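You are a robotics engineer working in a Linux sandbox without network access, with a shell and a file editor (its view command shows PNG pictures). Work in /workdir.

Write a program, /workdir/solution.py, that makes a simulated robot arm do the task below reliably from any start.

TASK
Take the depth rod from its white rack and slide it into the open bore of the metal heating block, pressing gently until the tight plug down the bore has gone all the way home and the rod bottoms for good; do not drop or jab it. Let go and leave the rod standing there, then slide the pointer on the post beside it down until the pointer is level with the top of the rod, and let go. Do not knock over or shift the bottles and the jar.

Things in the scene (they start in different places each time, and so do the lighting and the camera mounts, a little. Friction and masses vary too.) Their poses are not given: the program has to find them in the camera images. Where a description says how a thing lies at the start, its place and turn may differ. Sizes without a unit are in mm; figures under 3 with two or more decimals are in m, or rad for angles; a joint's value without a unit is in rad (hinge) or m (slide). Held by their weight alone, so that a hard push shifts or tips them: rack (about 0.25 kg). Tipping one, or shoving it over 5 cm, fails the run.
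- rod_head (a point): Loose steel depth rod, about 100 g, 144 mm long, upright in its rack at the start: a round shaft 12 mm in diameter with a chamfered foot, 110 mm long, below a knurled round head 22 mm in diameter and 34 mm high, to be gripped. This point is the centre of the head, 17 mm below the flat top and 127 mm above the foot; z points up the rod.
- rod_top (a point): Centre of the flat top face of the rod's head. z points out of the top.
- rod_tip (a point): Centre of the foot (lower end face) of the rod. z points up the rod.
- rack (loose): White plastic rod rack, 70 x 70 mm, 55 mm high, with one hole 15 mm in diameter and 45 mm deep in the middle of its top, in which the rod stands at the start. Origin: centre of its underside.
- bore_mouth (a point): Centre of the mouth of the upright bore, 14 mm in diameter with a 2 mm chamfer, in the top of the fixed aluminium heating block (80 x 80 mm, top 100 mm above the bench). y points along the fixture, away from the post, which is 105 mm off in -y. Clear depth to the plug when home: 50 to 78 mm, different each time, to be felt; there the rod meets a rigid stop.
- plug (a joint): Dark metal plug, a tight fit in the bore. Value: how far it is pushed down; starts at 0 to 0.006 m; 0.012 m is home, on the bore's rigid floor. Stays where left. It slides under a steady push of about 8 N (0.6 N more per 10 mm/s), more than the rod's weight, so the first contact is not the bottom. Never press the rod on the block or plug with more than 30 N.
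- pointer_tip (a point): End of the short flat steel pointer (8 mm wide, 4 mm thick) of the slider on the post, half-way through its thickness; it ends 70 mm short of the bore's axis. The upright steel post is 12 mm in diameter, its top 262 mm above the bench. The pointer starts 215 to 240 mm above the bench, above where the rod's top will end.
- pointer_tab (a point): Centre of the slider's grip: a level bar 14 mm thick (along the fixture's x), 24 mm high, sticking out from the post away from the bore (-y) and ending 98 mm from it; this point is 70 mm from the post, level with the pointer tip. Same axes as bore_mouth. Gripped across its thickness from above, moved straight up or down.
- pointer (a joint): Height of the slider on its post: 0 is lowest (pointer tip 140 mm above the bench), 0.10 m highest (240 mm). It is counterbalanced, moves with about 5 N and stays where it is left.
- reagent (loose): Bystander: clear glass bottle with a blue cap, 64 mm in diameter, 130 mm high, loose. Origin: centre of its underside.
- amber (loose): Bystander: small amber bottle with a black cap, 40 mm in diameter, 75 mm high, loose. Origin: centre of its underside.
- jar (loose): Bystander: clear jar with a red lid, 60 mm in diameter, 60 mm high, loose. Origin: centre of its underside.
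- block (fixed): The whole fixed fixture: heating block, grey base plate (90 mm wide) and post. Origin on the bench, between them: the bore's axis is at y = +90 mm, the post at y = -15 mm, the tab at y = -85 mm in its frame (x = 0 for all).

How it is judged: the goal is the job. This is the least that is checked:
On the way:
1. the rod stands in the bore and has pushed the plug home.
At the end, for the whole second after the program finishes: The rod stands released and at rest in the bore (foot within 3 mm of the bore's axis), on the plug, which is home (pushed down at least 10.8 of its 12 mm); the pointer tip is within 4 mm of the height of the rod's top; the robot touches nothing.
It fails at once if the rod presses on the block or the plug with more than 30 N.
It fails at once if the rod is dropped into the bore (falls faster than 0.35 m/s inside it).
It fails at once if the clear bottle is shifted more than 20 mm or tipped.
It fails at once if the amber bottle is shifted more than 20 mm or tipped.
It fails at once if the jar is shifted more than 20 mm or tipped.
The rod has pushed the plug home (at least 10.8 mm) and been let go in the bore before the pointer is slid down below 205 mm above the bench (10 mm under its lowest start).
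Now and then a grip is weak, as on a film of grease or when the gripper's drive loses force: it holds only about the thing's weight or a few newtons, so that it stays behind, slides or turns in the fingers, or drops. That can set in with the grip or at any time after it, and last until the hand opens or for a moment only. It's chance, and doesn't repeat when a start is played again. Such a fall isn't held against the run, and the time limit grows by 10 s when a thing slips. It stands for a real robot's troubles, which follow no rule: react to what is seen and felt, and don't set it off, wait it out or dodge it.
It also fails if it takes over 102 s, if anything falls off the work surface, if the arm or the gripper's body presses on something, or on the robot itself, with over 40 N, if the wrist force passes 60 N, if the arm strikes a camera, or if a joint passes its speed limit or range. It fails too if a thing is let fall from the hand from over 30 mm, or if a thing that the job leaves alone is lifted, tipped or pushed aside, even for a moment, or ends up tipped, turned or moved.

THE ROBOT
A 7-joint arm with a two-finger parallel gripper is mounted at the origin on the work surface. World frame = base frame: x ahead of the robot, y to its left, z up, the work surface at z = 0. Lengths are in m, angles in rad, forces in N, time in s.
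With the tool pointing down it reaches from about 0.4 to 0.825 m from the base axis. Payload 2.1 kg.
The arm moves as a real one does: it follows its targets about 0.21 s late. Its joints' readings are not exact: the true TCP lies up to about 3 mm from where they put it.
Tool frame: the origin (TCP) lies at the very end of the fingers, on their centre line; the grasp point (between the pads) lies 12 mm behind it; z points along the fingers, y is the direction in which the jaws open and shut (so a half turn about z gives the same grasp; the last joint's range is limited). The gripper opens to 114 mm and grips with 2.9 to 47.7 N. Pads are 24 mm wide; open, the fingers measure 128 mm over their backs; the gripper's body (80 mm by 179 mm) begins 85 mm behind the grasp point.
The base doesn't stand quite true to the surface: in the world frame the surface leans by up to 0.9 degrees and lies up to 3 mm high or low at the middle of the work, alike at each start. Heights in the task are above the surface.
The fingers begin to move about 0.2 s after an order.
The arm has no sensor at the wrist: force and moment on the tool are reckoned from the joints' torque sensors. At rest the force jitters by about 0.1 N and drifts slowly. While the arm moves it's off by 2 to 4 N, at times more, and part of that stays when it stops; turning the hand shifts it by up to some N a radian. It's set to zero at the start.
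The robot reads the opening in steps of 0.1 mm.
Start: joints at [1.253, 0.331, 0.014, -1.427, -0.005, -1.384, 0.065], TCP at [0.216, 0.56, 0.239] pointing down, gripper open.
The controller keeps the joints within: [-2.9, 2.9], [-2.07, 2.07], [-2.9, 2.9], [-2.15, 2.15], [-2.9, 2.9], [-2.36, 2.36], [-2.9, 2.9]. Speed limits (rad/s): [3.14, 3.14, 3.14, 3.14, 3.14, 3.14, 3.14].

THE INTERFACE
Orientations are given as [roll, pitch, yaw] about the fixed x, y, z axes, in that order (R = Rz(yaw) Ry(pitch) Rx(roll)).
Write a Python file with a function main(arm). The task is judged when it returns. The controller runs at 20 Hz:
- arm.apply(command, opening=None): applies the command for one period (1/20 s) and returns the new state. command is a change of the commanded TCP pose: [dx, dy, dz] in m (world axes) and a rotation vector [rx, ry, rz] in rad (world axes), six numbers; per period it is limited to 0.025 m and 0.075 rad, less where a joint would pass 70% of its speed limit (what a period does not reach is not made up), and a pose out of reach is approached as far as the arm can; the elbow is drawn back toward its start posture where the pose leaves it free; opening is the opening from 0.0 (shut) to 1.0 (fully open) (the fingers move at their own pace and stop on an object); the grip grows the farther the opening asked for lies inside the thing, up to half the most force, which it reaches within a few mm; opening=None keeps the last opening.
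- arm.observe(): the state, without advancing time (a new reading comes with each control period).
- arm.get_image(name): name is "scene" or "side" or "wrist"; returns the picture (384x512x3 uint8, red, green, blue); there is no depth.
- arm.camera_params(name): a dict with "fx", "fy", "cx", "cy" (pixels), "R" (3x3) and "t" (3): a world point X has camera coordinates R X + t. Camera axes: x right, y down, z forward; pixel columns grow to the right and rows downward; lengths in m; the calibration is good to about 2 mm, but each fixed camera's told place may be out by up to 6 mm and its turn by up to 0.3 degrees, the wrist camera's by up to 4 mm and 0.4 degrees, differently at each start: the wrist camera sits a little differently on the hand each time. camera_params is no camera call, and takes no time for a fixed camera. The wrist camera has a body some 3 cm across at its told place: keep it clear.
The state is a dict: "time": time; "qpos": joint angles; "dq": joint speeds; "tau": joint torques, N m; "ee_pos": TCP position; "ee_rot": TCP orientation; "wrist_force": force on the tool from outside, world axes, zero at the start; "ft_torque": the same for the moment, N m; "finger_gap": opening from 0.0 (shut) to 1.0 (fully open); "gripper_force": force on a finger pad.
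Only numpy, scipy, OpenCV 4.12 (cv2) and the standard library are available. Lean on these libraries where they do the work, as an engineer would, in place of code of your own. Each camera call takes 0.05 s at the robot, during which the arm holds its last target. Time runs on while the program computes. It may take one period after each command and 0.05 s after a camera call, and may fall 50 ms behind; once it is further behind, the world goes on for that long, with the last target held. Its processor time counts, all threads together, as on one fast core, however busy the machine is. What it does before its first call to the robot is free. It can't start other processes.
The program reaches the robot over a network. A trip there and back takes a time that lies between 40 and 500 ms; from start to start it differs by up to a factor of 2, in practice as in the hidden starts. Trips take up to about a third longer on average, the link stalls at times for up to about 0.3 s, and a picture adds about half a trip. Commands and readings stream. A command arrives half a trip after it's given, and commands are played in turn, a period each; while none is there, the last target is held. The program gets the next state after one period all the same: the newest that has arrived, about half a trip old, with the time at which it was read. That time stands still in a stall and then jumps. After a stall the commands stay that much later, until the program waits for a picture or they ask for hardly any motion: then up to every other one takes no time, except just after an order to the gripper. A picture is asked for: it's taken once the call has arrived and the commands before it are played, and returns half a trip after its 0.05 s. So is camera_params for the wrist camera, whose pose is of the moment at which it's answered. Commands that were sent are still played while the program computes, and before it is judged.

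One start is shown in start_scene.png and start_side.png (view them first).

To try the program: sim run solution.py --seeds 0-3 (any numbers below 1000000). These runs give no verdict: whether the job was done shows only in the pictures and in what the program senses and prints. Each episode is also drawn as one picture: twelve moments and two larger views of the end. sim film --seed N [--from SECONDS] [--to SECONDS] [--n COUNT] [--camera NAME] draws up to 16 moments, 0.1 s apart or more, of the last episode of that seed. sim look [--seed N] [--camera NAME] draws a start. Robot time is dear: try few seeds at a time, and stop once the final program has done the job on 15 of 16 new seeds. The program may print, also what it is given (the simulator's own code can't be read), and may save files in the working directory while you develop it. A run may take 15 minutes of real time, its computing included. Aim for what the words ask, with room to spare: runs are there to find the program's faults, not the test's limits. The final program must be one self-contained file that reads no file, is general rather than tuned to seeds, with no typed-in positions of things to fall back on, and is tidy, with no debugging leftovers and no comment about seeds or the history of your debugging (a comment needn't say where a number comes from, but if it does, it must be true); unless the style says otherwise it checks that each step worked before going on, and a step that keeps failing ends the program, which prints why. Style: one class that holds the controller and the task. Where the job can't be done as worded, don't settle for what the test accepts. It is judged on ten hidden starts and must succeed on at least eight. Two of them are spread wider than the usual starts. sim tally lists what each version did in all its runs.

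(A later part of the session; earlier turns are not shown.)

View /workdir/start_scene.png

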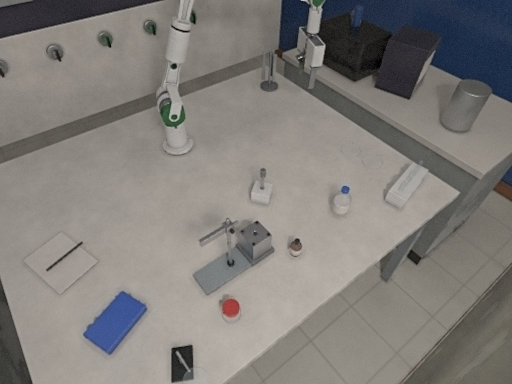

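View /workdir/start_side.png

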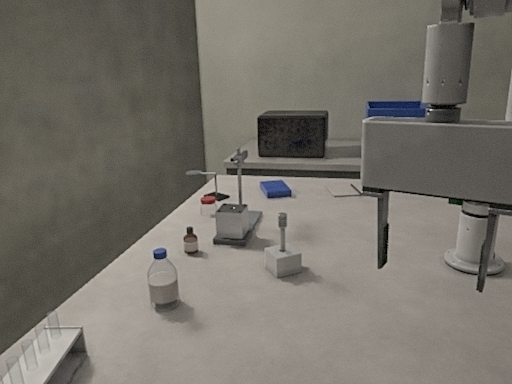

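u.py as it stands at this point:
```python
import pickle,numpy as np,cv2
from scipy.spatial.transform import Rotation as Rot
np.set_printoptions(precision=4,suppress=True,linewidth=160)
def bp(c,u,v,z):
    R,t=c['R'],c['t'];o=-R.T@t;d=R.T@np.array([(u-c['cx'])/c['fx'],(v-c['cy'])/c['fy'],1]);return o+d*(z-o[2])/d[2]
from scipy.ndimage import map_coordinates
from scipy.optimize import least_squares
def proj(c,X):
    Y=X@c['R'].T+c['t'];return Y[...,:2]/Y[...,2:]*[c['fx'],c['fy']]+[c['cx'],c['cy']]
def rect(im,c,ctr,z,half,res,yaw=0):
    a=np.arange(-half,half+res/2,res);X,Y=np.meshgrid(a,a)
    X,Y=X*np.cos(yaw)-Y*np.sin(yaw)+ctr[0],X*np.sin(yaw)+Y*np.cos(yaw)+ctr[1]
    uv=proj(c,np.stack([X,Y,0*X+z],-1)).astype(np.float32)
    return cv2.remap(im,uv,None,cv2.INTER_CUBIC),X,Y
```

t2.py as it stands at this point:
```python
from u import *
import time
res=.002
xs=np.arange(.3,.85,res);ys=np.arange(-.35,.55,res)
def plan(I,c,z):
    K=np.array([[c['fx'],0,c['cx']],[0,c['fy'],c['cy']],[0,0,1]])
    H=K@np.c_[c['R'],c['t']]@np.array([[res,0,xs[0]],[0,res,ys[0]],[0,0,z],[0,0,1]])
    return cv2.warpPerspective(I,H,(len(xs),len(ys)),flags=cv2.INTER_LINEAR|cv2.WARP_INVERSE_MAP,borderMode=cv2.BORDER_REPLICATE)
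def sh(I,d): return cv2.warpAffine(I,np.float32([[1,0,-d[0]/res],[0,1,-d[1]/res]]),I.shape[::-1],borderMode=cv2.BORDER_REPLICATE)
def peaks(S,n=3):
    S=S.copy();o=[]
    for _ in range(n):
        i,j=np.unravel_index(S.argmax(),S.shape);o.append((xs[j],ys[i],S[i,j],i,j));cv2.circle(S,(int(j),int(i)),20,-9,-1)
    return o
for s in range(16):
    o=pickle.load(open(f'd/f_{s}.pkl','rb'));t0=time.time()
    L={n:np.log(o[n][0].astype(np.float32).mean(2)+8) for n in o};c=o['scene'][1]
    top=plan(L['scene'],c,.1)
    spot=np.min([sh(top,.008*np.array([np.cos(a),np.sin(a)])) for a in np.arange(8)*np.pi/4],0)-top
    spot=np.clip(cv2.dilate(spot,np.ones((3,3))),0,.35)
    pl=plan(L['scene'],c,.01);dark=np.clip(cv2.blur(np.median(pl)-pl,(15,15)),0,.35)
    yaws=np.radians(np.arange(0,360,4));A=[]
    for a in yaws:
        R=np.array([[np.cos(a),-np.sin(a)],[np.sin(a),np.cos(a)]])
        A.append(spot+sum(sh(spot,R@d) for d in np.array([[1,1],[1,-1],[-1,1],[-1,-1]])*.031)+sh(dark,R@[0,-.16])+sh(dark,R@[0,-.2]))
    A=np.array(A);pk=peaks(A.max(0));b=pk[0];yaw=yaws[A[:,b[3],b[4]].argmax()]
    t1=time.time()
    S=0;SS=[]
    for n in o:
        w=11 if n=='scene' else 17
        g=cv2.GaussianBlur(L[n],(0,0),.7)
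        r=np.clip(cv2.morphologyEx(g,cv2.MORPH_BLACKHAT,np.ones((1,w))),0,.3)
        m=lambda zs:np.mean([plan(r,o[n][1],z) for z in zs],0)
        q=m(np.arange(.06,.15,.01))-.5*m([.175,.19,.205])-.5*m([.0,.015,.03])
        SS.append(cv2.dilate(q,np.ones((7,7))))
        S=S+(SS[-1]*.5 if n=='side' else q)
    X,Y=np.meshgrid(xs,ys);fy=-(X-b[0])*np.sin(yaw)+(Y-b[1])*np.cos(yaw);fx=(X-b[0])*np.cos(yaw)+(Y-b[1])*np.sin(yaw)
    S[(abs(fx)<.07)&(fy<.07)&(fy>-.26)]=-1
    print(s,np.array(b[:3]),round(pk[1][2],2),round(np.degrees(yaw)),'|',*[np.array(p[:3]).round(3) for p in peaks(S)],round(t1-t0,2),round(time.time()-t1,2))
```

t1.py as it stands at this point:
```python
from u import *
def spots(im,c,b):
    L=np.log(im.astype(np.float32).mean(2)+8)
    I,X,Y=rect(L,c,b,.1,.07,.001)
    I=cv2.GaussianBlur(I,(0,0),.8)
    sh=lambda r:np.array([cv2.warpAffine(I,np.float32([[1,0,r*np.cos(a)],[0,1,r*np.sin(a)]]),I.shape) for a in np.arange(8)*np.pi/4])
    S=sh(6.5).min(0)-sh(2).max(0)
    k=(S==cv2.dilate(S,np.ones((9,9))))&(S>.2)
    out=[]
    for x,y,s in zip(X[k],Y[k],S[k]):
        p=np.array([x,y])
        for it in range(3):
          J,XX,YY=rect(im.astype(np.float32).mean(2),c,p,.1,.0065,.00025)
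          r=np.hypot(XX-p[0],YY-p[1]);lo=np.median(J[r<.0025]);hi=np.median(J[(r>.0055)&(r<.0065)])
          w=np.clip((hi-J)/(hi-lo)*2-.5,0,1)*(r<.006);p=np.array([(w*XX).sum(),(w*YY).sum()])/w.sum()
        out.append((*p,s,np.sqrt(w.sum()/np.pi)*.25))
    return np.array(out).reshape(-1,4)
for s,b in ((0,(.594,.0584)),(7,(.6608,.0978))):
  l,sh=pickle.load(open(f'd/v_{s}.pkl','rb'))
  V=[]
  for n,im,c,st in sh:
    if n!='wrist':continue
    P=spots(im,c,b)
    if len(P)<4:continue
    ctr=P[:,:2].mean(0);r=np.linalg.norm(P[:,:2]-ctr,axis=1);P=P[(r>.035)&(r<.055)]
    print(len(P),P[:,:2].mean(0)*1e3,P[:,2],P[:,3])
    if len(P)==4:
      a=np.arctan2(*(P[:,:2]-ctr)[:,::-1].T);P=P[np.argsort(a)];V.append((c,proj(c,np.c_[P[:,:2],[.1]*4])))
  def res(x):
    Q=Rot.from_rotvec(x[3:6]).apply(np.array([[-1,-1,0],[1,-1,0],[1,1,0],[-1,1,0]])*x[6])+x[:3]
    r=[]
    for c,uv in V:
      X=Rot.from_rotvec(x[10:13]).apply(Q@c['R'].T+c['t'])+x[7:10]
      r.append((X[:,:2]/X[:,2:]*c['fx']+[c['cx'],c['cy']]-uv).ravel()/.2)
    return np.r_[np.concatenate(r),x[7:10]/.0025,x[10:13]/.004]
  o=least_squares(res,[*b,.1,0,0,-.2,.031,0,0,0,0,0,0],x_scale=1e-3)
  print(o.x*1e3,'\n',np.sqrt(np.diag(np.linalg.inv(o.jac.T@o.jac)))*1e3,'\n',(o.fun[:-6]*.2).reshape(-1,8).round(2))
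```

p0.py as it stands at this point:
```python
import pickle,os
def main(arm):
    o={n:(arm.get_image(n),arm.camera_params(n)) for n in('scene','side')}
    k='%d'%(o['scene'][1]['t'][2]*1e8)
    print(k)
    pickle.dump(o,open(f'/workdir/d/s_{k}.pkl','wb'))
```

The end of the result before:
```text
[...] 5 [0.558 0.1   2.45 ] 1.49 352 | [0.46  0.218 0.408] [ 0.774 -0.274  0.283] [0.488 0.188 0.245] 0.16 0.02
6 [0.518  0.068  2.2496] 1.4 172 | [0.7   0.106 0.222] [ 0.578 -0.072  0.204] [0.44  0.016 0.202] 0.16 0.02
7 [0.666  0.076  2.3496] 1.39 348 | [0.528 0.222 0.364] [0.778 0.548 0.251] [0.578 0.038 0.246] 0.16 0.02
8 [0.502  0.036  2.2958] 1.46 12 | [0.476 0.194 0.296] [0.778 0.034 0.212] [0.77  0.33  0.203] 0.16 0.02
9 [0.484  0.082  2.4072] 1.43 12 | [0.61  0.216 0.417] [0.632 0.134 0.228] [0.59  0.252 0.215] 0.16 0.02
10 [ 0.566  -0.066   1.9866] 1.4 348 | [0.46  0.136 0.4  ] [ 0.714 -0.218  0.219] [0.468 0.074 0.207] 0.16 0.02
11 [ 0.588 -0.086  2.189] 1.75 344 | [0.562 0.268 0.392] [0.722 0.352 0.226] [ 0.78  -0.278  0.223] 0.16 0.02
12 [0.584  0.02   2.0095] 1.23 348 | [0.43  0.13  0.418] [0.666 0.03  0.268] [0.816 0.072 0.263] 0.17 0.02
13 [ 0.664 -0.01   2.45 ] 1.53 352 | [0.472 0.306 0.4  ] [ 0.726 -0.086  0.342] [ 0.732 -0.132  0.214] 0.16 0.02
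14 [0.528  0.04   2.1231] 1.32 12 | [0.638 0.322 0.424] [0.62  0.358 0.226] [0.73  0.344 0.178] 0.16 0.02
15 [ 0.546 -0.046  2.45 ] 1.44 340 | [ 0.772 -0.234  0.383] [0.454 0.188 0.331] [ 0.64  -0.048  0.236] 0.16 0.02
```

```bash
cd /workdir; cat > t3.py <<'E'
from u import *
l,sh=pickle.load(open('d/v_0.pkl','rb'))
x=np.array([0.3999,-1.188,-0.3258,-6.824,0.4463,-9.251])*1e-3
def cal(c):
    Q=Rot.from_rotvec(x[3:]).as_matrix();return dict(c,R=Q@c['R'],t=Q@c['t']+x[:3])
T=[]
def crop(im,c,P,pts,h=40,k=8):
    u,v=proj(c,np.array(P)).astype(int)
    I=cv2.resize(cv2.copyMakeBorder(im,99,99,99,99,0)[99+v-h:99+v+h,99+u-h:99+u+h,::-1],None,fx=k,fy=k,interpolation=cv2.INTER_CUBIC)
    I=cv2.convertScaleAbs(I,alpha=1.6)
    for q in (proj(c,pts)-[u-h,v-h]+.5)*k-.5: cv2.circle(I,tuple(int(round(a)) for a in q),2,(0,0,255),-1)
    return I
Rf=Rot.from_rotvec([0,0,-.3405]);B=np.array([.5995,.0496,.002])
# slider geometry
a=np.linspace(0,6.28,16)
pts=np.r_[np.c_[.006*np.cos(a),-.105+.006*np.sin(a),0*a+.262]]
for z in (.25,):
  pts=np.r_[pts,[[.007,-.203,z],[-.007,-.203,z],[.004,-.07,z-.01],[-.004,-.07,z-.01]]]
pts=Rf.apply(pts)+B
for i in (2,6,7,8):
    n,im,c,s=sh[i];T.append(crop(im,cal(c),Rf.apply([0,-.135,.24])+B,pts,h=110,k=4))
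cv2.imwrite('m.png',np.vstack([np.hstack(T[:2]),np.hstack(T[2:])]))
E
python3 t3.py
```

View /workdir/m.png

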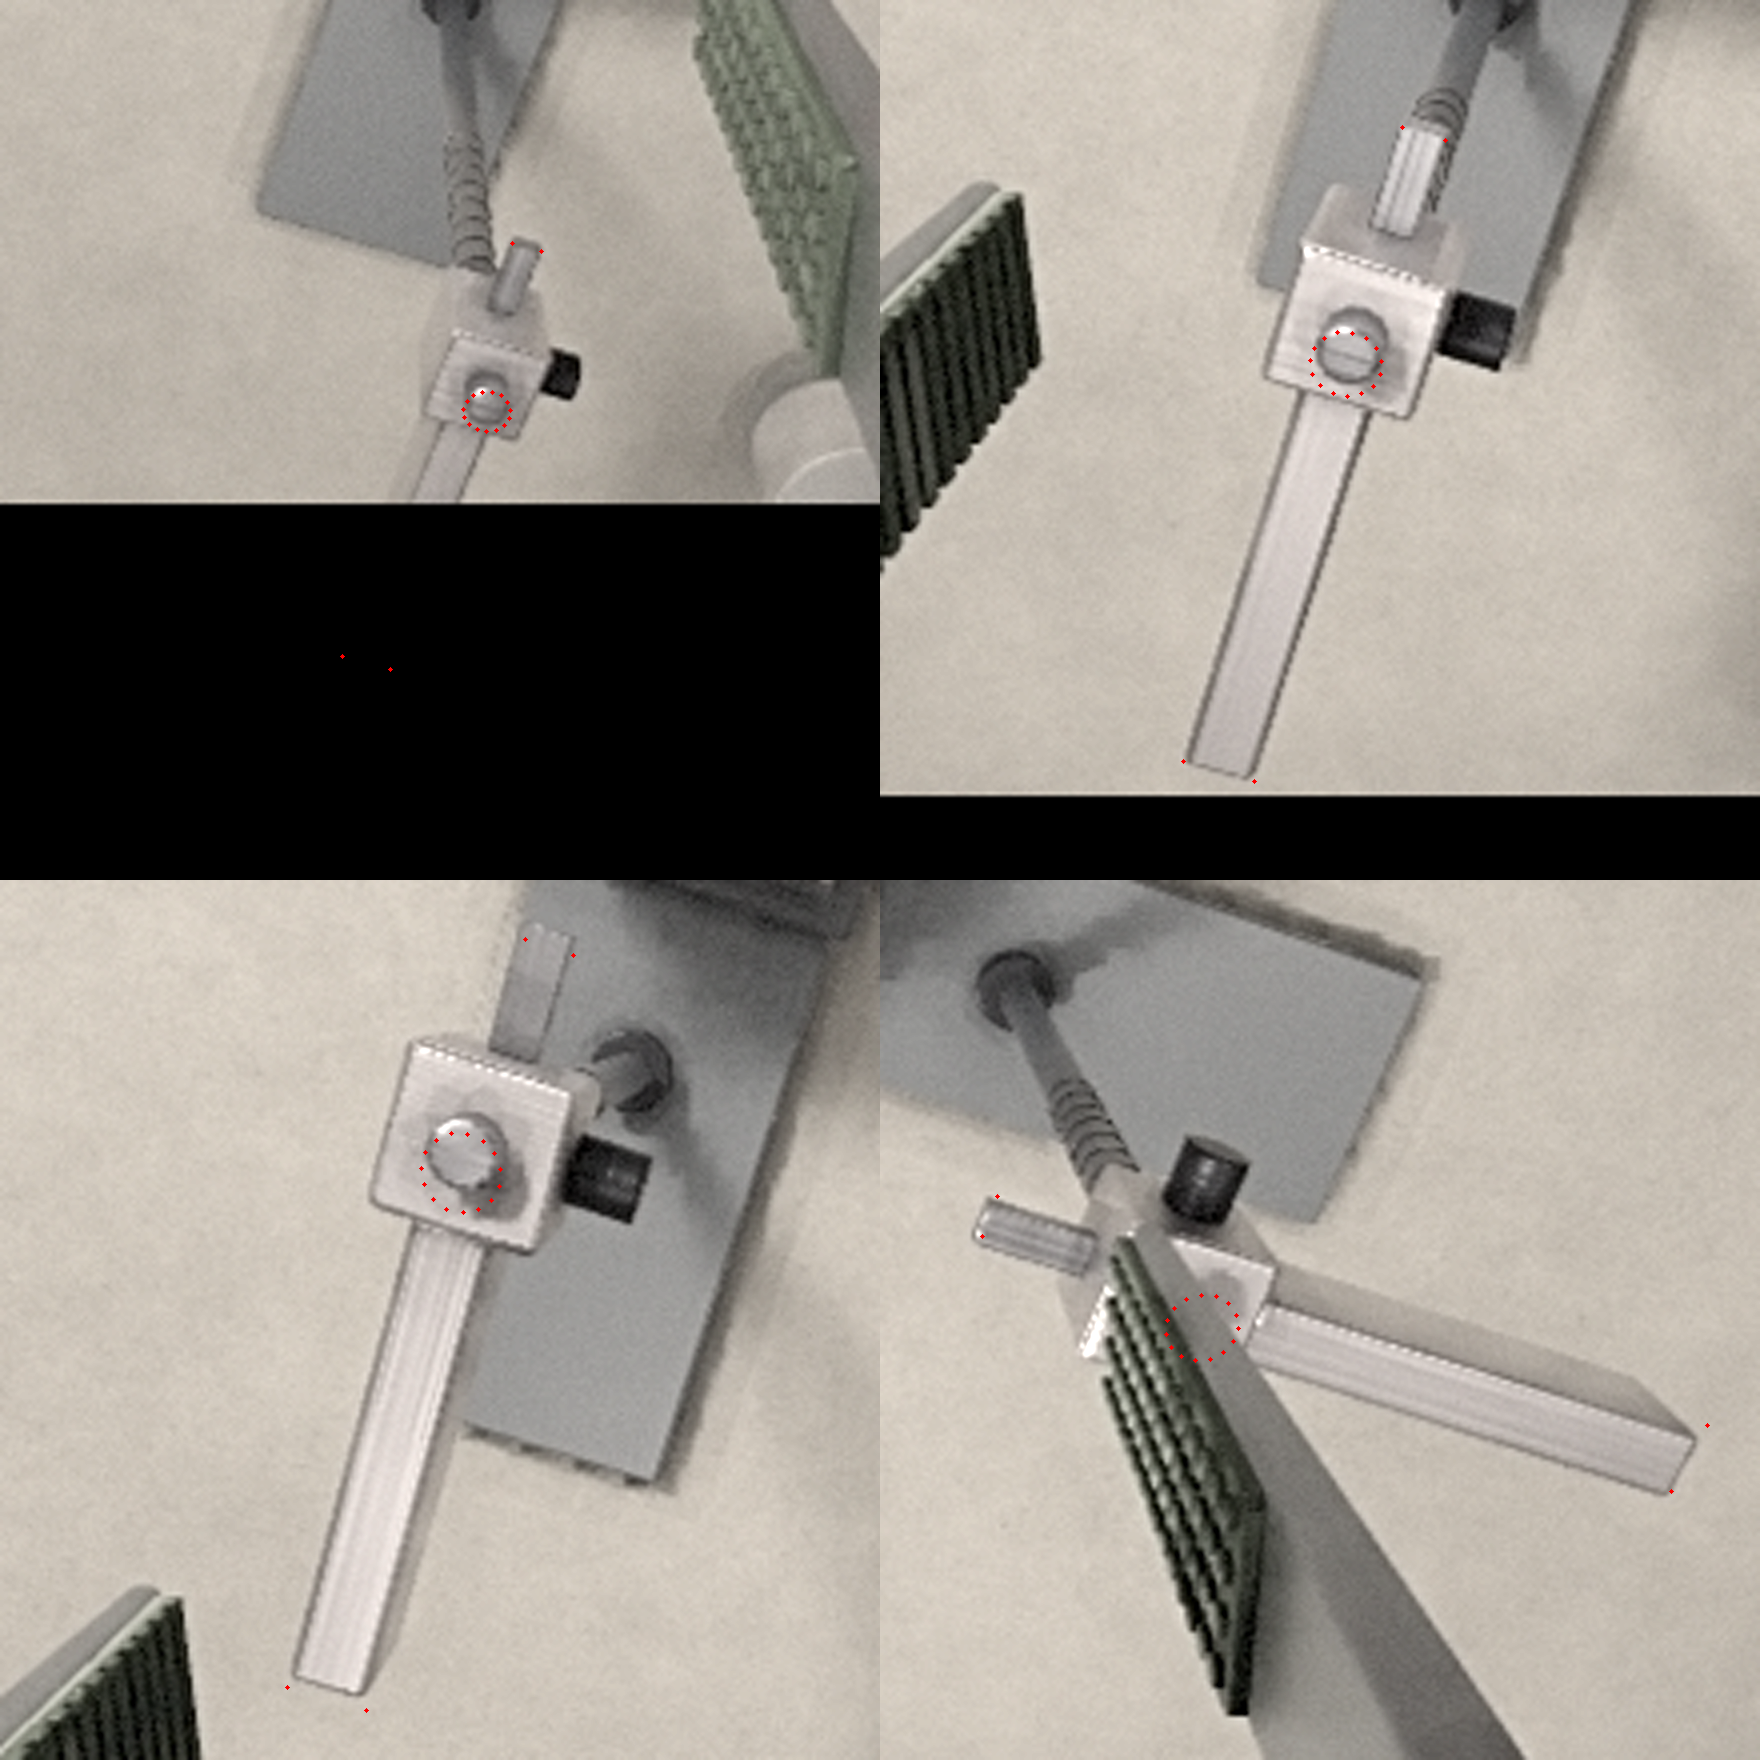

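```bash
cd /workdir; cat > solution.py <<'E'
"""Seat the depth rod in the heating block, then set the pointer level with its top."""
from itertools import product
from types import SimpleNamespace

import cv2
import numpy as np
from scipy.optimize import least_squares
from scipy.spatial.transform import Rotation

X, Y, Z = np.eye(3)
PERIOD = 0.05

# Hand.
MAX_GAP = 0.114
PAD_DEPTH = 0.012           # grasp point behind the TCP

# Rod; depths are below its top.
ROD_LENGTH, HEAD_LENGTH = 0.144, 0.034
HEAD_RADIUS, SHAFT_RADIUS = 0.011, 0.006
RING_DEPTHS = 0.007 + 0.005 * np.arange(5)
RACKED_TOP = 0.154

# Fixture, in a frame at the bore's mouth with y pointing away from the post.
BLOCK_HEIGHT = 0.100
SCREWS = 0.031 * np.array([[-1, -1, 0], [1, -1, 0], [1, 1, 0], [-1, 1, 0]])
SCREW_HEIGHT = 0.001
POST_Y, TAB_Y = -0.105, -0.175
# Upper faces of the slider: half width, y from, y to, height above the pointer's middle.
SLIDER_FACES = ((0.007, -0.203, -0.119, 0.012), (0.014, -0.119, -0.091, 0.014),
                (0.004, -0.088, -0.070, 0.002))


class DepthRodTask:
    def __init__(self, arm):
        self.arm = arm

    # ------------------------------------------------------------------ cameras

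    @staticmethod
    def make_view(image, params):
        """A picture with its camera's pose (R, p: camera to world)."""
        grey = image.astype(np.float32).mean(axis=2)
        K = np.array([[params["fx"], 0, params["cx"]], [0, params["fy"], params["cy"]], [0, 0, 1]])
        R = np.asarray(params["R"]).T
        return SimpleNamespace(grey=grey, log=np.log(grey + 8), K=K, R=R, p=-R @ params["t"])

    @staticmethod
    def project(view, points):
        q = (points - view.p) @ (view.R @ view.K.T)
        return q[..., :2] / q[..., 2:]

    @staticmethod
    def sample(image, pixels):
        flat = pixels.reshape(-1, pixels.shape[-2], 2).astype(np.float32)
        values = cv2.remap(image, flat, None, cv2.INTER_LINEAR)
        return values.reshape(pixels.shape[:-1] + image.shape[2:])

    @staticmethod
    def level_grid(low, high, step):
        """Points (rows along y, columns along x) of a level rectangle at z = 0."""
        x, y = np.meshgrid(np.arange(low[0], high[0], step), np.arange(low[1], high[1], step))
        return np.dstack([x, y, np.zeros_like(x)])

    @staticmethod
    def shifted(image, offset):
        """The image read at an offset in pixels."""
        M = np.float32([[1, 0, -offset[0]], [0, 1, -offset[1]]])
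        return cv2.warpAffine(image, M, image.shape[::-1], borderMode=cv2.BORDER_REPLICATE)

    @staticmethod
    def turn(yaw):
        return Rotation.from_euler("z", yaw).as_matrix()

    def dark_spots(self, image, radius):
        """How much darker each pixel is than everything on a circle round it."""
        ring = [self.shifted(image, radius * self.turn(a)[:, 0]) for a in np.arange(8) * np.pi / 4]
        return np.min(ring, axis=0) - image

    @staticmethod
    def peaks(score, count, spacing):
        score, found = score.copy(), []
        for _ in range(count):
            row, col = np.unravel_index(score.argmax(), score.shape)
            found.append((row, col))
            cv2.circle(score, (int(col), int(row)), spacing, float(score.min()), -1)
        return found

    # ------------------------------------------------------------ rough search

    def survey(self, scene, side):
        """From the fixed cameras: rough bore position, fixture yaw and likely places of the rod."""
        step = 0.002
        grid = self.level_grid((0.3, -0.35), (0.85, 0.55), step)

        def plan(view, image, z):
            return self.sample(image, self.project(view, grid + z * Z))

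        def upright(view, width):
            smooth = cv2.GaussianBlur(view.log, (0, 0), 0.7)
            thin = np.minimum(cv2.morphologyEx(smooth, cv2.MORPH_BLACKHAT, np.ones((1, width))), 0.3)
            return lambda *heights: np.mean([plan(view, thin, z) for z in heights], axis=0)

        in_scene, in_side = upright(scene, 11), upright(side, 17)
        spots = self.dark_spots(plan(scene, scene.log, BLOCK_HEIGHT), 0.008 / step)
        spots = np.clip(cv2.dilate(spots, np.ones((3, 3))), 0, 0.35)
        bench = plan(scene, scene.log, 0.01)
        plate = np.clip(cv2.blur(np.median(bench) - bench, (15, 15)), 0, 0.35)
        post = 2 * cv2.dilate(in_scene(*np.arange(0.06, 0.2, 0.02)), np.ones((5, 5)))
        parts = [(spots, s) for s in SCREWS] + [(post, POST_Y * Y), (plate, TAB_Y * Y)]
        yaws = np.radians(np.arange(-180, 180, 4))
        score = np.array([spots + sum(self.shifted(m, self.turn(a) @ at / step) for m, at in parts)
                          for a in yaws])
        k, row, col = np.unravel_index(score.argmax(), score.shape)
        bore, yaw = grid[row, col] + BLOCK_HEIGHT * Z, yaws[k]

        def rod_score(dark):
            return (np.sqrt(dark(0.065, 0.08, 0.095, 0.11) * dark(0.125, 0.135, 0.145))
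                    - 0.5 * dark(0.175, 0.19, 0.205) - 0.5 * dark(0.0, 0.015, 0.03))

        score = rod_score(in_scene) + 0.5 * cv2.dilate(rod_score(in_side), np.ones((7, 7)))
        local = (grid - bore) @ self.turn(yaw)
        score[(abs(local[..., 0]) < 0.075) & (abs(local[..., 1] + 0.09) < 0.165)] = -1
        score[abs(np.linalg.norm(grid, axis=2) - 0.6) > 0.22] = -1
        self.dbg=[score[at] for at in self.peaks(score, 3, 20)]
        return bore, yaw, [grid[at] + RACKED_TOP * Z for at in self.peaks(score, 3, 20)]

    # ------------------------------------------------------------------ screws

    def find_screws(self, view, bore, yaw, reach):
        """Pixels of the block's four screw heads, by index, for those that show clearly."""
        step, level = 0.001, (bore[2] + SCREW_HEIGHT) * Z
        grid = self.level_grid(bore - reach - 0.06, bore + reach + 0.06, step) + level
        top = cv2.GaussianBlur(self.sample(view.log, self.project(view, grid)), (0, 0), 0.9)
        spots = self.dark_spots(top, 0.0072 / step)
        loose = np.clip(cv2.dilate(spots, np.ones((3, 3))), 0, 0.35)
        yaws = yaw + np.radians(np.arange(-10, 11, 2))
        score = np.array([sum(self.shifted(loose, self.turn(a) @ s / step) for s in SCREWS)
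                          for a in yaws])
        score[:, np.linalg.norm((grid - bore)[..., :2], axis=2) > reach] = 0
        k, row, col = np.unravel_index(score.argmax(), score.shape)
        patch = self.level_grid((-0.0075, -0.0075), (0.0076, 0.0076), 0.00025)
        radius = np.linalg.norm(patch, axis=2)
        found = {}
        for i, screw in enumerate(SCREWS):
            centre = grid[row, col] + self.turn(yaws[k]) @ screw
            for _ in range(5):
                grey = self.sample(view.grey, self.project(view, centre + patch))
                dark = np.median(grey[radius < 0.003])
                light = np.median(grey[abs(radius - 0.007) < 0.0005])
                inside = np.clip(2 * (light - grey) / max(light - dark, 1) - 0.5, 0, 1) * (radius < 0.007)
                centre = centre + np.tensordot(inside, patch) / max(inside.sum(), 1)
            disc = radius < 0.0051
            if light > 1.25 * dark and np.abs(inside - disc).sum() < 0.25 * disc.sum():
                found[i] = self.project(view, centre)
        return found

    # ------------------------------------------------------------ outline fits

    @staticmethod
    def edge_field(view, blur):
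        """Structure tensor of the picture, less what the fingers hide."""
        smooth = cv2.GaussianBlur(view.log, (0, 0), 0.6)
        gx, gy = (cv2.Sobel(smooth, cv2.CV_32F, *d, scale=0.125) * view.clear for d in ((1, 0), (0, 1)))
        return cv2.GaussianBlur(np.dstack([gx * gx, gx * gy, gy * gy]), (0, 0), blur)

    def edge_score(self, view, field, points, tangents):
        """For each point of an outline, 0..1: how clearly the picture has an edge along it."""
        pixels = self.project(view, points)
        t = self.project(view, points + 1e-4 * tangents) - pixels
        tx, ty = np.moveaxis(t / np.linalg.norm(t, axis=-1, keepdims=True), -1, 0)
        xx, xy, yy = np.moveaxis(self.sample(field, pixels), -1, 0)
        along = np.abs(xx * tx * tx + 2 * xy * tx * ty + yy * ty * ty)
        strength = np.maximum(np.sqrt(np.abs(xx + yy - along)) - np.sqrt(along), 0)
        return strength / (strength + 0.04)

    def fit(self, views, score, axes, steps):
        """Maximise score(view, edge field, parameter rows): over a grid, then by pattern search."""
        def best(rows, fields):
            total = np.concatenate([np.mean([score(v, f, part) for v, f in zip(views, fields)], axis=0)
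                                    for part in np.array_split(rows, len(rows) // 2000 + 1)])
            return rows[total.argmax()], total.max()

        found, _ = best(np.array(list(product(*axes))), [self.edge_field(v, 1.5) for v in views])
        fields = [self.edge_field(v, 0.7) for v in views]
        moves = np.array(list(product(*[(0, -s, s) if s else (0,) for s in steps])))
        for scale in (1, 0.5, 0.25, 0.125):
            for _ in range(6):
                previous = found
                found, value = best(found + scale * moves, fields)
                if np.array_equal(found, previous):
                    break
        return found, value

    def rod_score(self, view, field, top, axis, shaft):
        """Match of rods (rows of top centres and axes) with a picture.

        shaft is the length of shaft in sight below the head.
        """
        eye = view.p - top
        front = eye - axis * np.sum(eye * axis, axis=1, keepdims=True)
        offset = np.linalg.norm(front, axis=1)
        front = front / offset[:, None]
        frame = np.stack([front, np.cross(axis, front), axis], axis=1)
        slope = np.mean(offset / np.abs(np.sum(eye * axis, axis=1)))

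        def arc(radius, depth, span, count):
            a = np.linspace(-span, span, count)
            return np.c_[radius * np.cos(a), radius * np.sin(a), np.full(count, -depth),
                         -np.sin(a), np.cos(a), np.zeros(count)]

        def flanks(radius, start, end, count):
            c = min(radius / offset.mean(), 0.9)
            return np.array([[radius * c, s * radius * np.sqrt(1 - c * c), -d, 0, 0, 1]
                             for s in (-1, 1) for d in np.linspace(start, end, count)])

        def edges(model):
            points = top[:, None] + model[:, :3] @ frame
            return self.edge_score(view, field, points, model[:, 3:] @ frame).mean(axis=1)

        def shade(depths):
            model = np.vstack([arc(HEAD_RADIUS, d, 0.9, 5) for d in depths])
            return self.sample(view.log, self.project(view, top[:, None] + model[:, :3] @ frame))

        rings = (shade(RING_DEPTHS - 0.0025) + shade(RING_DEPTHS + 0.0025)) / 2 - shade(RING_DEPTHS)
        total = (2 * edges(arc(HEAD_RADIUS - 0.0003, 0.0003, 3.0, 24))
                 + edges(flanks(HEAD_RADIUS, 0.003, HEAD_LENGTH - 0.003, 5))
                 + np.tanh(rings / 0.3).mean(axis=1))
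        if shaft:
            hidden = min((HEAD_RADIUS - SHAFT_RADIUS) / slope, 0.8 * shaft)
            total += edges(flanks(SHAFT_RADIUS, HEAD_LENGTH + hidden, HEAD_LENGTH + shaft, 10))
        if shaft >= ROD_LENGTH - HEAD_LENGTH - 1e-6:
            total += 0.5 * edges(arc(SHAFT_RADIUS, ROD_LENGTH - 0.001, 1.2, 7))
        return total / 5

    def slider_score(self, view, field, place, yaw):
        """Match of sliders (rows of positions on the post's axis and of yaws) with a picture."""
        model = []
        for half, y0, y1, z in self.faces:
            for s in (-1, 1):
                model += [[s * half, y - POST_Y, z, *Y] for y in np.arange(y0 + 0.002, y1, 0.005)]
            model += [[x, y - POST_Y, z, *X] for x in np.linspace(-half, half, 8)[1:-1] for y in (y0, y1)]
        model = np.array(model)
        frame = Rotation.from_euler("z", -yaw).as_matrix()
        points = place[:, None] + model[:, :3] @ frame
        return self.edge_score(view, field, points, model[:, 3:] @ frame).mean(axis=1)
E
cat > t4.py <<'E'
from u import *
from solution import *
import solution,time
T=DepthRodTask(None);T.faces=SLIDER_FACES
if __name__=='__main__':
  for s in range(16):
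    o=pickle.load(open(f'd/f_{s}.pkl','rb'));t0=time.time()
    b,y,r=T.survey(T.make_view(*o['scene']),T.make_view(*o['side']));print(s,b,round(np.degrees(y)),*r,np.array(T.dbg),round(time.time()-t0,2))
E
python3 t4.py
cat > t5.py <<'E'
from t4 import *
out=[]
for s,rod in ((0,(.6,.3)),(7,(.52,.23))):
  l,sh=pickle.load(open(f'd/v_{s}.pkl','rb'))
  b,yaw,r=T.survey(T.make_view(*sh[0][1:3]),T.make_view(*sh[1][1:3]))
  V={i:T.make_view(im,c) for i,(n,im,c,st) in enumerate(sh) if n=='wrist'}
  for v in V.values(): v.clear=1
  S={i:T.find_screws(v,b,yaw,.035) for i,v in V.items()};print({i:len(k) for i,k in S.items()})
  def res(x):
    Q=Rot.from_rotvec(x[3:6]).apply(SCREWS)+x[:3];r=[]
    for i,v in V.items():
      if len(S[i])<3:continue
      w=SimpleNamespace(K=v.K*[[1+x[12],1,1],[1,1+x[12],1],[1,1,1]],R=v.R@Rot.from_rotvec(x[9:12]).as_matrix(),p=v.p+v.R@x[6:9])
      r+=[(T.project(w,Q[k])-uv)/.15 for k,uv in S[i].items()]
    return np.r_[np.concatenate(r),x[6:9]/.0025,x[9:12]/.004,x[12]/.01]
  o=least_squares(res,[*b,0,0,yaw,0,0,0,0,0,0,0],x_scale=1e-3);x=o.x
  print(x*1e3,'\n',np.sqrt(np.diag(np.linalg.inv(o.jac.T@o.jac)))*1e3,np.std(o.fun[:-7])*.15)
  for v in V.values(): v.p=v.p+v.R@x[6:9];v.R=v.R@Rot.from_rotvec(x[9:12]).as_matrix()
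  ar=lambda c,h,st:np.arange(c-h,c+h+1e-9,st)
  t0=time.time()
  f,val=T.fit([V[4],V[5]],lambda v,f,r:T.rod_score(v,f,r,np.tile(Z,(len(r),1)),.06),[ar(r[0][0],.03,.0015),ar(r[0][1],.03,.0015),[.154]],[.001,.001,.002])
  print('rod',f,val,time.time()-t0)
  a,d=np.meshgrid(np.linspace(-1.5,1.5,120)+np.pi/2-.2,np.arange(-.005,.04,.0001))
  P=f+np.dstack([.011*np.cos(a),.011*np.sin(a),-d]);U=T.sample(V[5].grey,T.project(V[5],P));out.append(U)
  pr=U[:,40:80].mean(1);print([round(d[i,0]*1e3,1) for i in range(3,len(pr)-3) if pr[i]==pr[max(i-15,0):i+15].min()])
  post=x[:3]+T.turn(x[5])@(POST_Y*Y);t0=time.time()
  f,val=T.fit([V[6],V[7],V[8]],lambda v,f,r:T.slider_score(v,f,r[:,:3],r[:,3]),[ar(post[0],.004,.002),ar(post[1],.004,.002),ar(.228,.02,.002),[x[5]]],[.001,.001,.002,.01])
  print('slider',f,val,f[:3]-post,f[3]-x[5],time.time()-t0)
  for k in range(3):
    best=[]
    for dh,dz in product(np.arange(-.002,.0021,.00025),np.arange(-.004,.0041,.0005)):
      h,y0,y1,z=SLIDER_FACES[k];T.faces=[(h+dh,y0-dh*(k==1),y1+dh*(k==1),z+dz)]
      best.append((np.mean([T.slider_score(V[i],T.edge_field(V[i],.7),f[None,:3],f[None,3]) for i in (6,7,8)]),dh,dz))
    print(k,np.array(max(best)))
  T.faces=SLIDER_FACES
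cv2.imwrite('m.png',np.hstack(out)*1.6)
E
python3 t5.py
```

```text
0 [0.59 0.06 0.1 ] -20 [0.602 0.296 0.154] [ 0.718 -0.258  0.154] [0.676 0.256 0.154] [0.425  0.2552 0.2496] 0.37
1 [0.422 0.048 0.1  ] 16 [0.562 0.264 0.154] [0.5   0.052 0.154] [0.708 0.332 0.154] [0.4449 0.2477 0.219 ] 0.31
2 [ 0.56  -0.006  0.1  ] -20 [0.604 0.316 0.154] [ 0.77  -0.248  0.154] [ 0.61  -0.088  0.154] [0.4416 0.305  0.2858] 0.3
3 [0.464 0.016 0.1  ] 0 [0.562 0.174 0.154] [ 0.384 -0.048  0.154] [ 0.742 -0.198  0.154] [0.4455 0.2547 0.2464] 0.33
4 [0.62  0.036 0.1  ] -12 [0.54  0.184 0.154] [ 0.762 -0.242  0.154] [0.706 0.392 0.154] [0.4102 0.2341 0.2147] 0.31
5 [0.558 0.1   0.1  ] -12 [0.46  0.218 0.154] [0.488 0.188 0.154] [ 0.77  -0.28   0.154] [0.3963 0.2481 0.2444] 0.31
6 [0.518 0.07  0.1  ] -4 [0.558 0.274 0.154] [0.702 0.102 0.154] [ 0.59  -0.078  0.154] [0.4042 0.2054 0.2   ] 0.32
7 [0.668 0.076 0.1  ] -8 [0.526 0.224 0.154] [0.58  0.036 0.154] [0.73  0.306 0.154] [0.3718 0.232  0.2175] 0.32
8 [0.502 0.036 0.1  ] 12 [0.474 0.196 0.154] [0.784 0.026 0.154] [0.506 0.17  0.154] [0.3149 0.2183 0.1634] 0.32
9 [0.482 0.082 0.1  ] 12 [0.61  0.216 0.154] [0.56  0.082 0.154] [0.634 0.132 0.154] [0.4165 0.215  0.201 ] 0.33
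10 [ 0.566 -0.066  0.1  ] -12 [0.464 0.132 0.154] [ 0.716 -0.216  0.154] [ 0.772 -0.216  0.154] [0.3865 0.2157 0.1949] 0.34
11 [ 0.588 -0.086  0.1  ] -16 [0.558 0.274 0.154] [ 0.686 -0.096  0.154] [0.732 0.334 0.154] [0.3911 0.2257 0.2211] 0.32
12 [0.584 0.02  0.1  ] -16 [0.432 0.13  0.154] [0.814 0.072 0.154] [0.676 0.02  0.154] [0.4198 0.271  0.2484] 0.31
13 [ 0.664 -0.006  0.1  ] -12 [0.478 0.3   0.154] [ 0.726 -0.086  0.154] [ 0.718 -0.142  0.154] [0.4027 0.3258 0.2192] 0.3
14 [0.528 0.04  0.1  ] 12 [0.638 0.324 0.154] [0.66  0.29  0.154] [0.738 0.316 0.154] [0.4283 0.1921 0.188 ] 0.32
15 [ 0.548 -0.046  0.1  ] -20 [ 0.772 -0.234  0.154] [0.454 0.19  0.154] [ 0.732 -0.246  0.154] [0.3569 0.3476 0.2304] 0.31
{2: 4, 4: 1, 5: 0, 6: 4, 7: 2, 8: 4, 9: 4}
[ 599.5057   49.579   100.8645   -9.6898    7.0285 -340.5982   -0.7096    0.5072    0.1425    6.5129    0.2076    9.7893    6.0787] 
 [0.0708 0.0707 2.9223 5.1304 5.2807 1.3095 0.242  0.8702 2.4094 0.6159 0.564  0.9115 4.0671] 0.08059802243014365
rod [0.6012 0.2994 0.154 ] 0.47782946856863573 0.048458099365234375
[np.float64(2.6), np.float64(7.1), np.float64(11.8), np.float64(16.5), np.float64(21.4), np.float64(27.5)]
slider [ 0.5654 -0.0453  0.2445 -0.3406] 0.509579085698577 [0.001  0.0041 0.1436] 0.0 0.03939008712768555
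0 [ 0.6585 -0.0015  0.    ]
1 [ 0.5624 -0.0013  0.    ]
2 [ 0.4008 -0.0005  0.002 ]
{2: 4, 4: 1, 5: 0, 6: 4, 7: 2, 8: 4, 9: 4}
[ 671.8945   68.8224  100.0173  -11.7404    0.7572 -191.8727    3.8607    2.4822    0.7152    9.0942  -10.2922    7.457     5.5285] 
 [0.0712 0.0731 2.9769 4.8707 4.9276 1.3856 0.3055 0.9413 2.412  0.8604 0.7641 0.957  4.2886] 0.09877807198228002
rod [0.5323 0.218  0.1568] 0.588386187280715 0.0465550422668457
[np.float64(-4.4), np.float64(7.5), np.float64(12.5), np.float64(17.0), np.float64(22.1), np.float64(26.5), np.float64(36.4)]
slider [ 0.6529 -0.0329  0.2325 -0.1919] 0.5007650908717002 [0.001  0.0014 0.1325] 0.0 0.04086422920227051
0 [ 0.5483 -0.0003  0.001 ]
1 [ 0.5433 -0.001   0.0005]
2 [ 0.4313  0.0003 -0.001 ]
[ WARN:0@13.594] global loadsave.cpp:1063 imwrite_ Unsupported depth image for selected encoder is fallbacked to CV_8U.
```

```bash
cd /workdir; python3 - <<'E'
s=open('solution.py').read()
s=s.replace("        self.dbg=[score[at] for at in self.peaks(score, 3, 20)]\n","").replace("self.faces","SLIDER_FACES")
s=s.replace("""((0.007, -0.203, -0.119, 0.012), (0.014, -0.119, -0.091, 0.014),
                (0.004, -0.088, -0.070, 0.002))""","""((0.0063, -0.2025, -0.119, 0.012), (0.013, -0.118, -0.092, 0.014),
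                (0.0038, -0.088, -0.070, 0.002))""")
s=s.replace('''        self.arm = arm
''','''        self.arm = arm
        self.state = arm.observe()
        self.R, self.p = self.hand_pose()   # commanded pose of the TCP
        self.lens = None                    # wrist camera: K, and its R and p in the tool frame
        self.bore = self.axes = None        # mouth of the bore, and the fixture's axes

    # ------------------------------------------------------------------- motion

    def hand_pose(self):
        return Rotation.from_euler("xyz", self.state["ee_rot"]).as_matrix(), np.array(self.state["ee_pos"])

    def gap(self):
        return self.state["finger_gap"] * MAX_GAP

    def step(self, shift=(0, 0, 0), turn=(0, 0, 0), gap=None):
        self.p = self.p + shift
        self.R = Rotation.from_rotvec(turn).as_matrix() @ self.R
        self.state = self.arm.apply(np.r_[shift, turn], None if gap is None else gap / MAX_GAP)

    def hold(self, seconds):
        for _ in range(round(seconds / PERIOD)):
            self.step()

    def move(self, p, R=None, speed=0.45, accel=1.5, gap=None):
        """Smooth straight move of the commanded pose, at the given peak speed at most."""
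        shift = p - self.p
        turn = np.zeros(3) if R is None else Rotation.from_matrix(R @ self.R.T).as_rotvec()
        length = np.linalg.norm(shift)
        seconds = max(1.5 * length / speed, np.sqrt(6 * length / accel), 1.1 * np.linalg.norm(turn), 0.2)
        u = np.linspace(0, 1, int(np.ceil(seconds / PERIOD)) + 1)
        for part in np.diff(u * u * (3 - 2 * u)):
            self.step(part * shift, part * turn, gap)

    def facing(self, angle=0.0):
        """Hand pointing down the bore; at angle 0 its jaws shut along the fixture's x."""
        return self.axes @ self.turn(angle) @ np.array([Y, X, -Z])

    def at(self, x, y, z):
        """World position of a point of the fixture's frame."""
        return self.bore + self.axes @ (x, y, z)
''')
s=s.replace('''    @staticmethod
    def project(''','''    def look(self):
        """Let the arm settle and take a wrist picture."""
        self.hold(0.4)
        image = self.arm.get_image("wrist")
        self.state = self.arm.observe()
        if self.lens is None:
            told = self.make_view(image, self.arm.camera_params("wrist"))
            self.state = self.arm.observe()
            self.R, self.p = self.hand_pose()
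            self.lens = told.K, self.R.T @ told.R, self.R.T @ (told.p - self.p)
        grey = image.astype(np.float32).mean(axis=2)
        view = SimpleNamespace(grey=grey, log=np.log(grey + 8), hand=self.hand_pose())
        self.place_camera(view, self.lens)
        view.clear = np.ones_like(grey)
        for side in (-1, 1):
            finger = product((-0.013, 0.013), side * (self.gap() / 2 + np.array([0, 0.009])), (-0.09, 0.002))
            pixels = self.project(view, np.array(list(finger)) @ view.hand[0].T + view.hand[1])
            cv2.fillConvexPoly(view.clear, cv2.convexHull(pixels.astype(np.int32)), 0)
        return view

    @staticmethod
    def place_camera(view, lens):
        (R, p), (view.K, mount_R, mount_p) = view.hand, lens
        view.R, view.p = R @ mount_R, p + R @ mount_p

    @staticmethod
    def project(''')
s+='''
    # ---------------------------------------------------------------- measuring

    @staticmethod
    def span(centre, reach, step):
        return centre + np.arange(-reach, reach + step / 2, step)

    def calibrate(self, views, told):
        """Fit the block's pose and the wrist camera's mount to the screws seen from several sides."""
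        K, R, p = told
        bore, axes = self.bore, self.axes

        def unpack(x):
            lens = K + x[12] * np.diag([K[0, 0], K[1, 1], 0]), R @ Rotation.from_rotvec(x[9:12]).as_matrix(), p + x[6:9]
            return bore + x[:3], Rotation.from_rotvec(x[3:6]).as_matrix() @ axes, lens

        def errors(x):
            centre, frame, lens = unpack(x)
            screws = centre + (SCREWS + SCREW_HEIGHT * Z) @ frame.T
            misses = []
            for view in views:
                self.place_camera(view, lens)
                misses += [self.project(view, screws[i]) - pixel for i, pixel in view.screws.items()]
            prior = np.r_[centre[2] - BLOCK_HEIGHT, frame[:2, 2], x[6:]]
            return np.r_[np.ravel(misses) / 0.15, prior / np.repeat([0.004, 0.01, 0.0025, 0.006], [1, 2, 3, 4])]

        result = least_squares(errors, np.zeros(13), x_scale=1e-3, loss="soft_l1", f_scale=2)
        self.bore, self.axes, self.lens = unpack(result.x)
        return 0.15 * np.sqrt(np.mean(errors(result.x)[:-10] ** 2))

    def yaw(self):
        return np.arctan2(self.axes[1, 0], self.axes[0, 0])

    def locate_fixture(self):
        views, told = [], None
        for x, y, z, angle in ((0.02, -0.05, 0.24, 0), (0.0, -0.05, 0.21, -1.3), (0.09, -0.10, 0.21, 0)):
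            self.move(self.at(x, y, z), self.facing(angle))
            view = self.look()
            told = told or self.lens
            view.screws = self.find_screws(view, self.bore, self.yaw(), 0.015 if views else 0.035)
            views.append(view)
            miss = self.calibrate(views, told)
            print(len(view.screws), miss, self.bore, self.axes[:,2])
        print(self.lens[2]-told[2], self.lens[0][0,0]/told[0][0,0])
        self.views = views

    def locate_slider(self, views, low, high):
        post, yaw = self.at(0, POST_Y, (low + high) / 2), self.yaw()
        found, match = self.fit(
            views, lambda v, f, rows: self.slider_score(v, f, rows[:, :3], rows[:, 3]),
            [self.span(post[0], 0.004, 0.002), self.span(post[1], 0.004, 0.002),
             self.span(post[2], (high - low) / 2, 0.002), [yaw]], [0.001, 0.001, 0.002, 0.01])
        print("slider", found, match, (found[:3]-self.bore)@self.turn(yaw), found[3]-yaw)
        return found[:3]

    def locate_standing_rod(self, views, guess, reach, rise, shaft):
        up = self.axes[:, 2]
        found, match = self.fit(
            views, lambda v, f, rows: self.rod_score(v, f, rows, np.tile(up, (len(rows), 1)), shaft),
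            [self.span(guess[0], reach, 0.0015), self.span(guess[1], reach, 0.0015),
             self.span(guess[2], rise, 0.003)], [0.001, 0.001, 0.002 if rise else 0])
        print("rod", found, match)
        return found

    def locate_held_rod(self, view):
        """Top and axis of the rod in the tool frame."""
        R, p = view.hand

        def pose(rows):
            axis = np.c_[rows[:, 3:], -np.ones(len(rows))]
            axis /= np.linalg.norm(axis, axis=1, keepdims=True)
            return rows[:, :3], axis

        def score(v, f, rows):
            top, axis = pose(rows)
            return self.rod_score(v, f, top @ R.T + p, axis @ R.T, ROD_LENGTH - HEAD_LENGTH)

        found, match = self.fit([view], score, [self.span(0, 0.003, 0.001), self.span(0, 0.001, 0.001), self.span(-0.022, 0.016, 0.002),
                                                self.span(0, 0.08, 0.016), [0]], [0.0007, 0.0005, 0.0015, 0.01, 0.005])
        top, axis = pose(found[None])
        print("held", found, match)
        return top[0], axis[0]
'''
open('solution.py','w').write(s)
E
cat > rec.py <<'E'
import pickle,numpy as np
class Rec:
    def __init__(s,arm): s.arm=arm;s.log=[];s.shots=[];s.task=None
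    def apply(s,c,o=None):
        st=s.arm.apply(c,o);s.log.append((s.task.p.copy(),o,st));return st
    def observe(s): return s.arm.observe()
    def get_image(s,n):
        im=s.arm.get_image(n);t=s.task
        s.shots.append(dict(n=n,im=im,st=s.arm.observe(),lens=t.lens,bore=t.bore,axes=t.axes,cam=None if n=='wrist' else s.arm.camera_params(n)));return im
    def camera_params(s,n): return s.arm.camera_params(n)
    def save(s):
        k='%d'%(s.arm.camera_params('scene')['t'][2]*1e8);print('KEY',k)
        pickle.dump((s.log,s.shots),open(f'/workdir/d/s_{k}.pkl','wb'))
E
cat > exp1.py <<'E'
np.set_printoptions(precision=4,suppress=True,linewidth=160)
def main(arm):
    r=Rec(arm);T=r.task=DepthRodTask(r)
    try: go(T,r)
    finally: r.save()
def push(T,v,lim,dist):
    T.hold(.9);f0=T.state['wrist_force'][2];z0=T.p[2]
    while T.state['wrist_force'][2]-f0<lim and z0-T.p[2]<dist: T.step(-T.axes[:,2]*v*.05)
    print('push',T.state['time'],T.p,T.state['ee_pos'],T.state['wrist_force'][2]-f0);T.hold(1.2);print(T.state['ee_pos'],T.state['wrist_force'][2]-f0)
def go(T,arm):
    V=[T.make_view(arm.get_image(n),arm.camera_params(n)) for n in('scene','side')]
    T.bore,yaw,rods=T.survey(*V);T.axes=T.turn(yaw)
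    T.locate_fixture();T.locate_slider(T.views,.11,.145);print(T.state['time'])
    up=T.axes[:,2];g=rods[0];g[2]=T.bore[2]+.054-up[:2]@(g-T.bore)[:2]
    T.move(g+.13*Z,gap=.07);T.move(g+.04*Z)
    top=T.locate_standing_rod([T.look()],g,.027,0,.06)
    T.move(top+.01*up,gap=.045);T.move(top-.029*up,speed=.1);T.hold(.3);T.step(gap=0);T.hold(1.5);print(T.gap(),T.state['gripper_force'],T.state['time'])
    T.move(T.p+.03*up,speed=.08);T.locate_held_rod(T.look())
    T.move(T.p+.105*up,speed=.2);T.move(T.at(0,0,.16),speed=.25)
    v=T.look();top,axis=T.locate_held_rod(v);print(T.state['time'])
    S=T.find_screws(v,T.bore,T.yaw(),.01);print({i:p-T.project(v,T.at(*SCREWS[i]+.001*Z)) for i,p in S.items()})
    T.R,T.p=v.hand
    R=Rotation.align_vectors([up],[T.R@axis])[0].as_matrix()@T.R
    foot=top-axis*ROD_LENGTH
    T.move(T.at(0,0,.004)-R@foot,R,speed=.1);T.locate_held_rod(T.look())
    push(T,.004,6,.012);push(T,.015,6,.026);push(T,.003,14,.05)
    T.locate_held_rod(T.look())
    print('kin top',T.state['ee_pos']+T.R@top)
    T.move(T.p+.001*up);T.step(gap=.06);T.hold(1);T.move(T.p+.035*up);T.step(gap=0);T.hold(1.2)
    push(T,.002,4,.015)
    T.move(T.p+.01*up);T.move(T.at(0,0,.19),T.facing(),gap=.114)
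    V=[]
    for x in (-.07,.1):
        T.move(T.at(x,-.06,.19));V.append(T.look())
    T.locate_standing_rod(V,T.at(0,0,.08),.006,.03,.03);s=T.locate_slider(V,.11,.145)
    tab=s+T.axes@(0,-.07,.012)
    T.move(T.at(0,-.175,.19),gap=0);T.move(tab+.006*up);T.hold(.5);print('tabtop',tab);push(T,.002,3.5,.012)
    T.move(T.p+.01*up,gap=.04);T.hold(.6);T.move(tab-.022*up,speed=.1);T.step(gap=0);T.hold(1.5);T.look()
    T.move(T.p-.03*up,speed=.03);T.look();T.step(gap=.05);T.hold(1);T.move(T.at(0,-.175,.19),gap=.114);T.move(T.at(.1,-.06,.19));T.locate_slider([T.look()],.06,.145)
E
cat > run.sh <<'E'
#!/bin/bash
# usage: run.sh tail.py seeds
cat solution.py rec.py $1 > dev.py
sim run dev.py --seeds $2 > o.txt; cat o.txt
python3 - <<'P'
import re,os
for b in re.split(r'(?m)^(?=seed \d+:)',open('/workdir/o.txt').read()):
    m=re.match(r'seed (\d+):.*?KEY (\d+)',b,re.S)
    if m: os.rename(f'/workdir/d/s_{m[2]}.pkl',f'/workdir/d/r_{m[1]}.pkl')
P
E
chmod +x run.sh; ./run.sh exp1.py 1
```

```text
seed 1: ran (81.83 s, 1.13 s of it while the program computed)
  peaks (forces smoothed over 0.04 s; joint_speed as a share of its limit): {'wrist_N': 17.63, 'joint_speed': 0.46}
  printed:
    4 0.08985742888306926 [0.4236 0.0414 0.101 ] [0.0076 0.0015 1.    ]
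    2 0.1088477464396112 [0.4247 0.0461 0.1009] [0.0023 0.0055 1.    ]
    2 0.5178350182409458 [0.4244 0.0451 0.1128] [-0.0312  0.0039  0.9995]
    [0.0003 0.007  0.0031] 0.9817508827029942
    slider [ 0.4578 -0.0514  0.2309  0.3152] 0.5239823978044899 [ 0.0008 -0.1021  0.1181] -0.009999999999999953
    8.7417
    rod [0.5553 0.2773 0.1702] 0.4160673283156336
    0.021205566320239563 23.889137506484985 14.1917
    held [-0.0017  0.0002 -0.0142  0.0445  0.0081] 0.34457564939022073
    held [-0.003  -0.0003 -0.0114  0.037   0.0113] 0.3493049701902846
    18.95
    {0: array([-0.1307, -4.7216]), 1: array([-1.1757, -5.717 ]), 2: array([-0.8151, -4.2753]), 3: array([-0.0351, -3.8059])}
    held [-0.0056  0.0031 -0.0034 -0.0373  0.0281] 0.39816749849137784
    push 24.25 [0.4198 0.049  0.2372] [0.4197 0.0492 0.239 ] 1.421097432398047
    [0.4198 0.0492 0.2372] 1.2703595337286644
    push 28.1 [0.4206 0.0489 0.211 ] [0.4203 0.0494 0.2176] -0.15973463347945605
    [0.4206 0.049  0.2111] -0.7141085611378207
    push 43.3 [0.4218 0.0487 0.1717] [0.4222 0.0503 0.176 ] 14.45246051560084
    [0.4224 0.0504 0.1756] 17.711930639385283
    held [-0.0023 -0.0002 -0.0124  0.0665  0.0188] 0.24456897797789817
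    kin top [0.4228 0.0471 0.1869]
    push 56.7167 [0.4212 0.0488 0.1926] [0.4211 0.0491 0.1935] 0.7532964640375306
    [0.4212 0.049  0.1927] 0.7961503242968162
    rod [0.4219 0.0483 0.1842] 0.40877984325599404
    slider [ 0.4572 -0.0529  0.2261  0.3227] 0.36890316275567625 [-0.0002 -0.1033  0.1134] -0.0025000000000000022
    tabtop [ 0.4791 -0.1192  0.2391]
    push 69.85 [ 0.4793 -0.1192  0.2347] [ 0.4792 -0.119   0.2364] 3.7900376127337845
    [ 0.4792 -0.119   0.2353] 5.251167314189979
    slider [ 0.4557 -0.0561  0.1942  0.3102] 0.5158960976984414 [-0.0027 -0.1059  0.0814] -0.015000000000000013
    KEY 157589193
seed 1 drawn, picture: /workdir/pics/film_40_1.png
1 run
```

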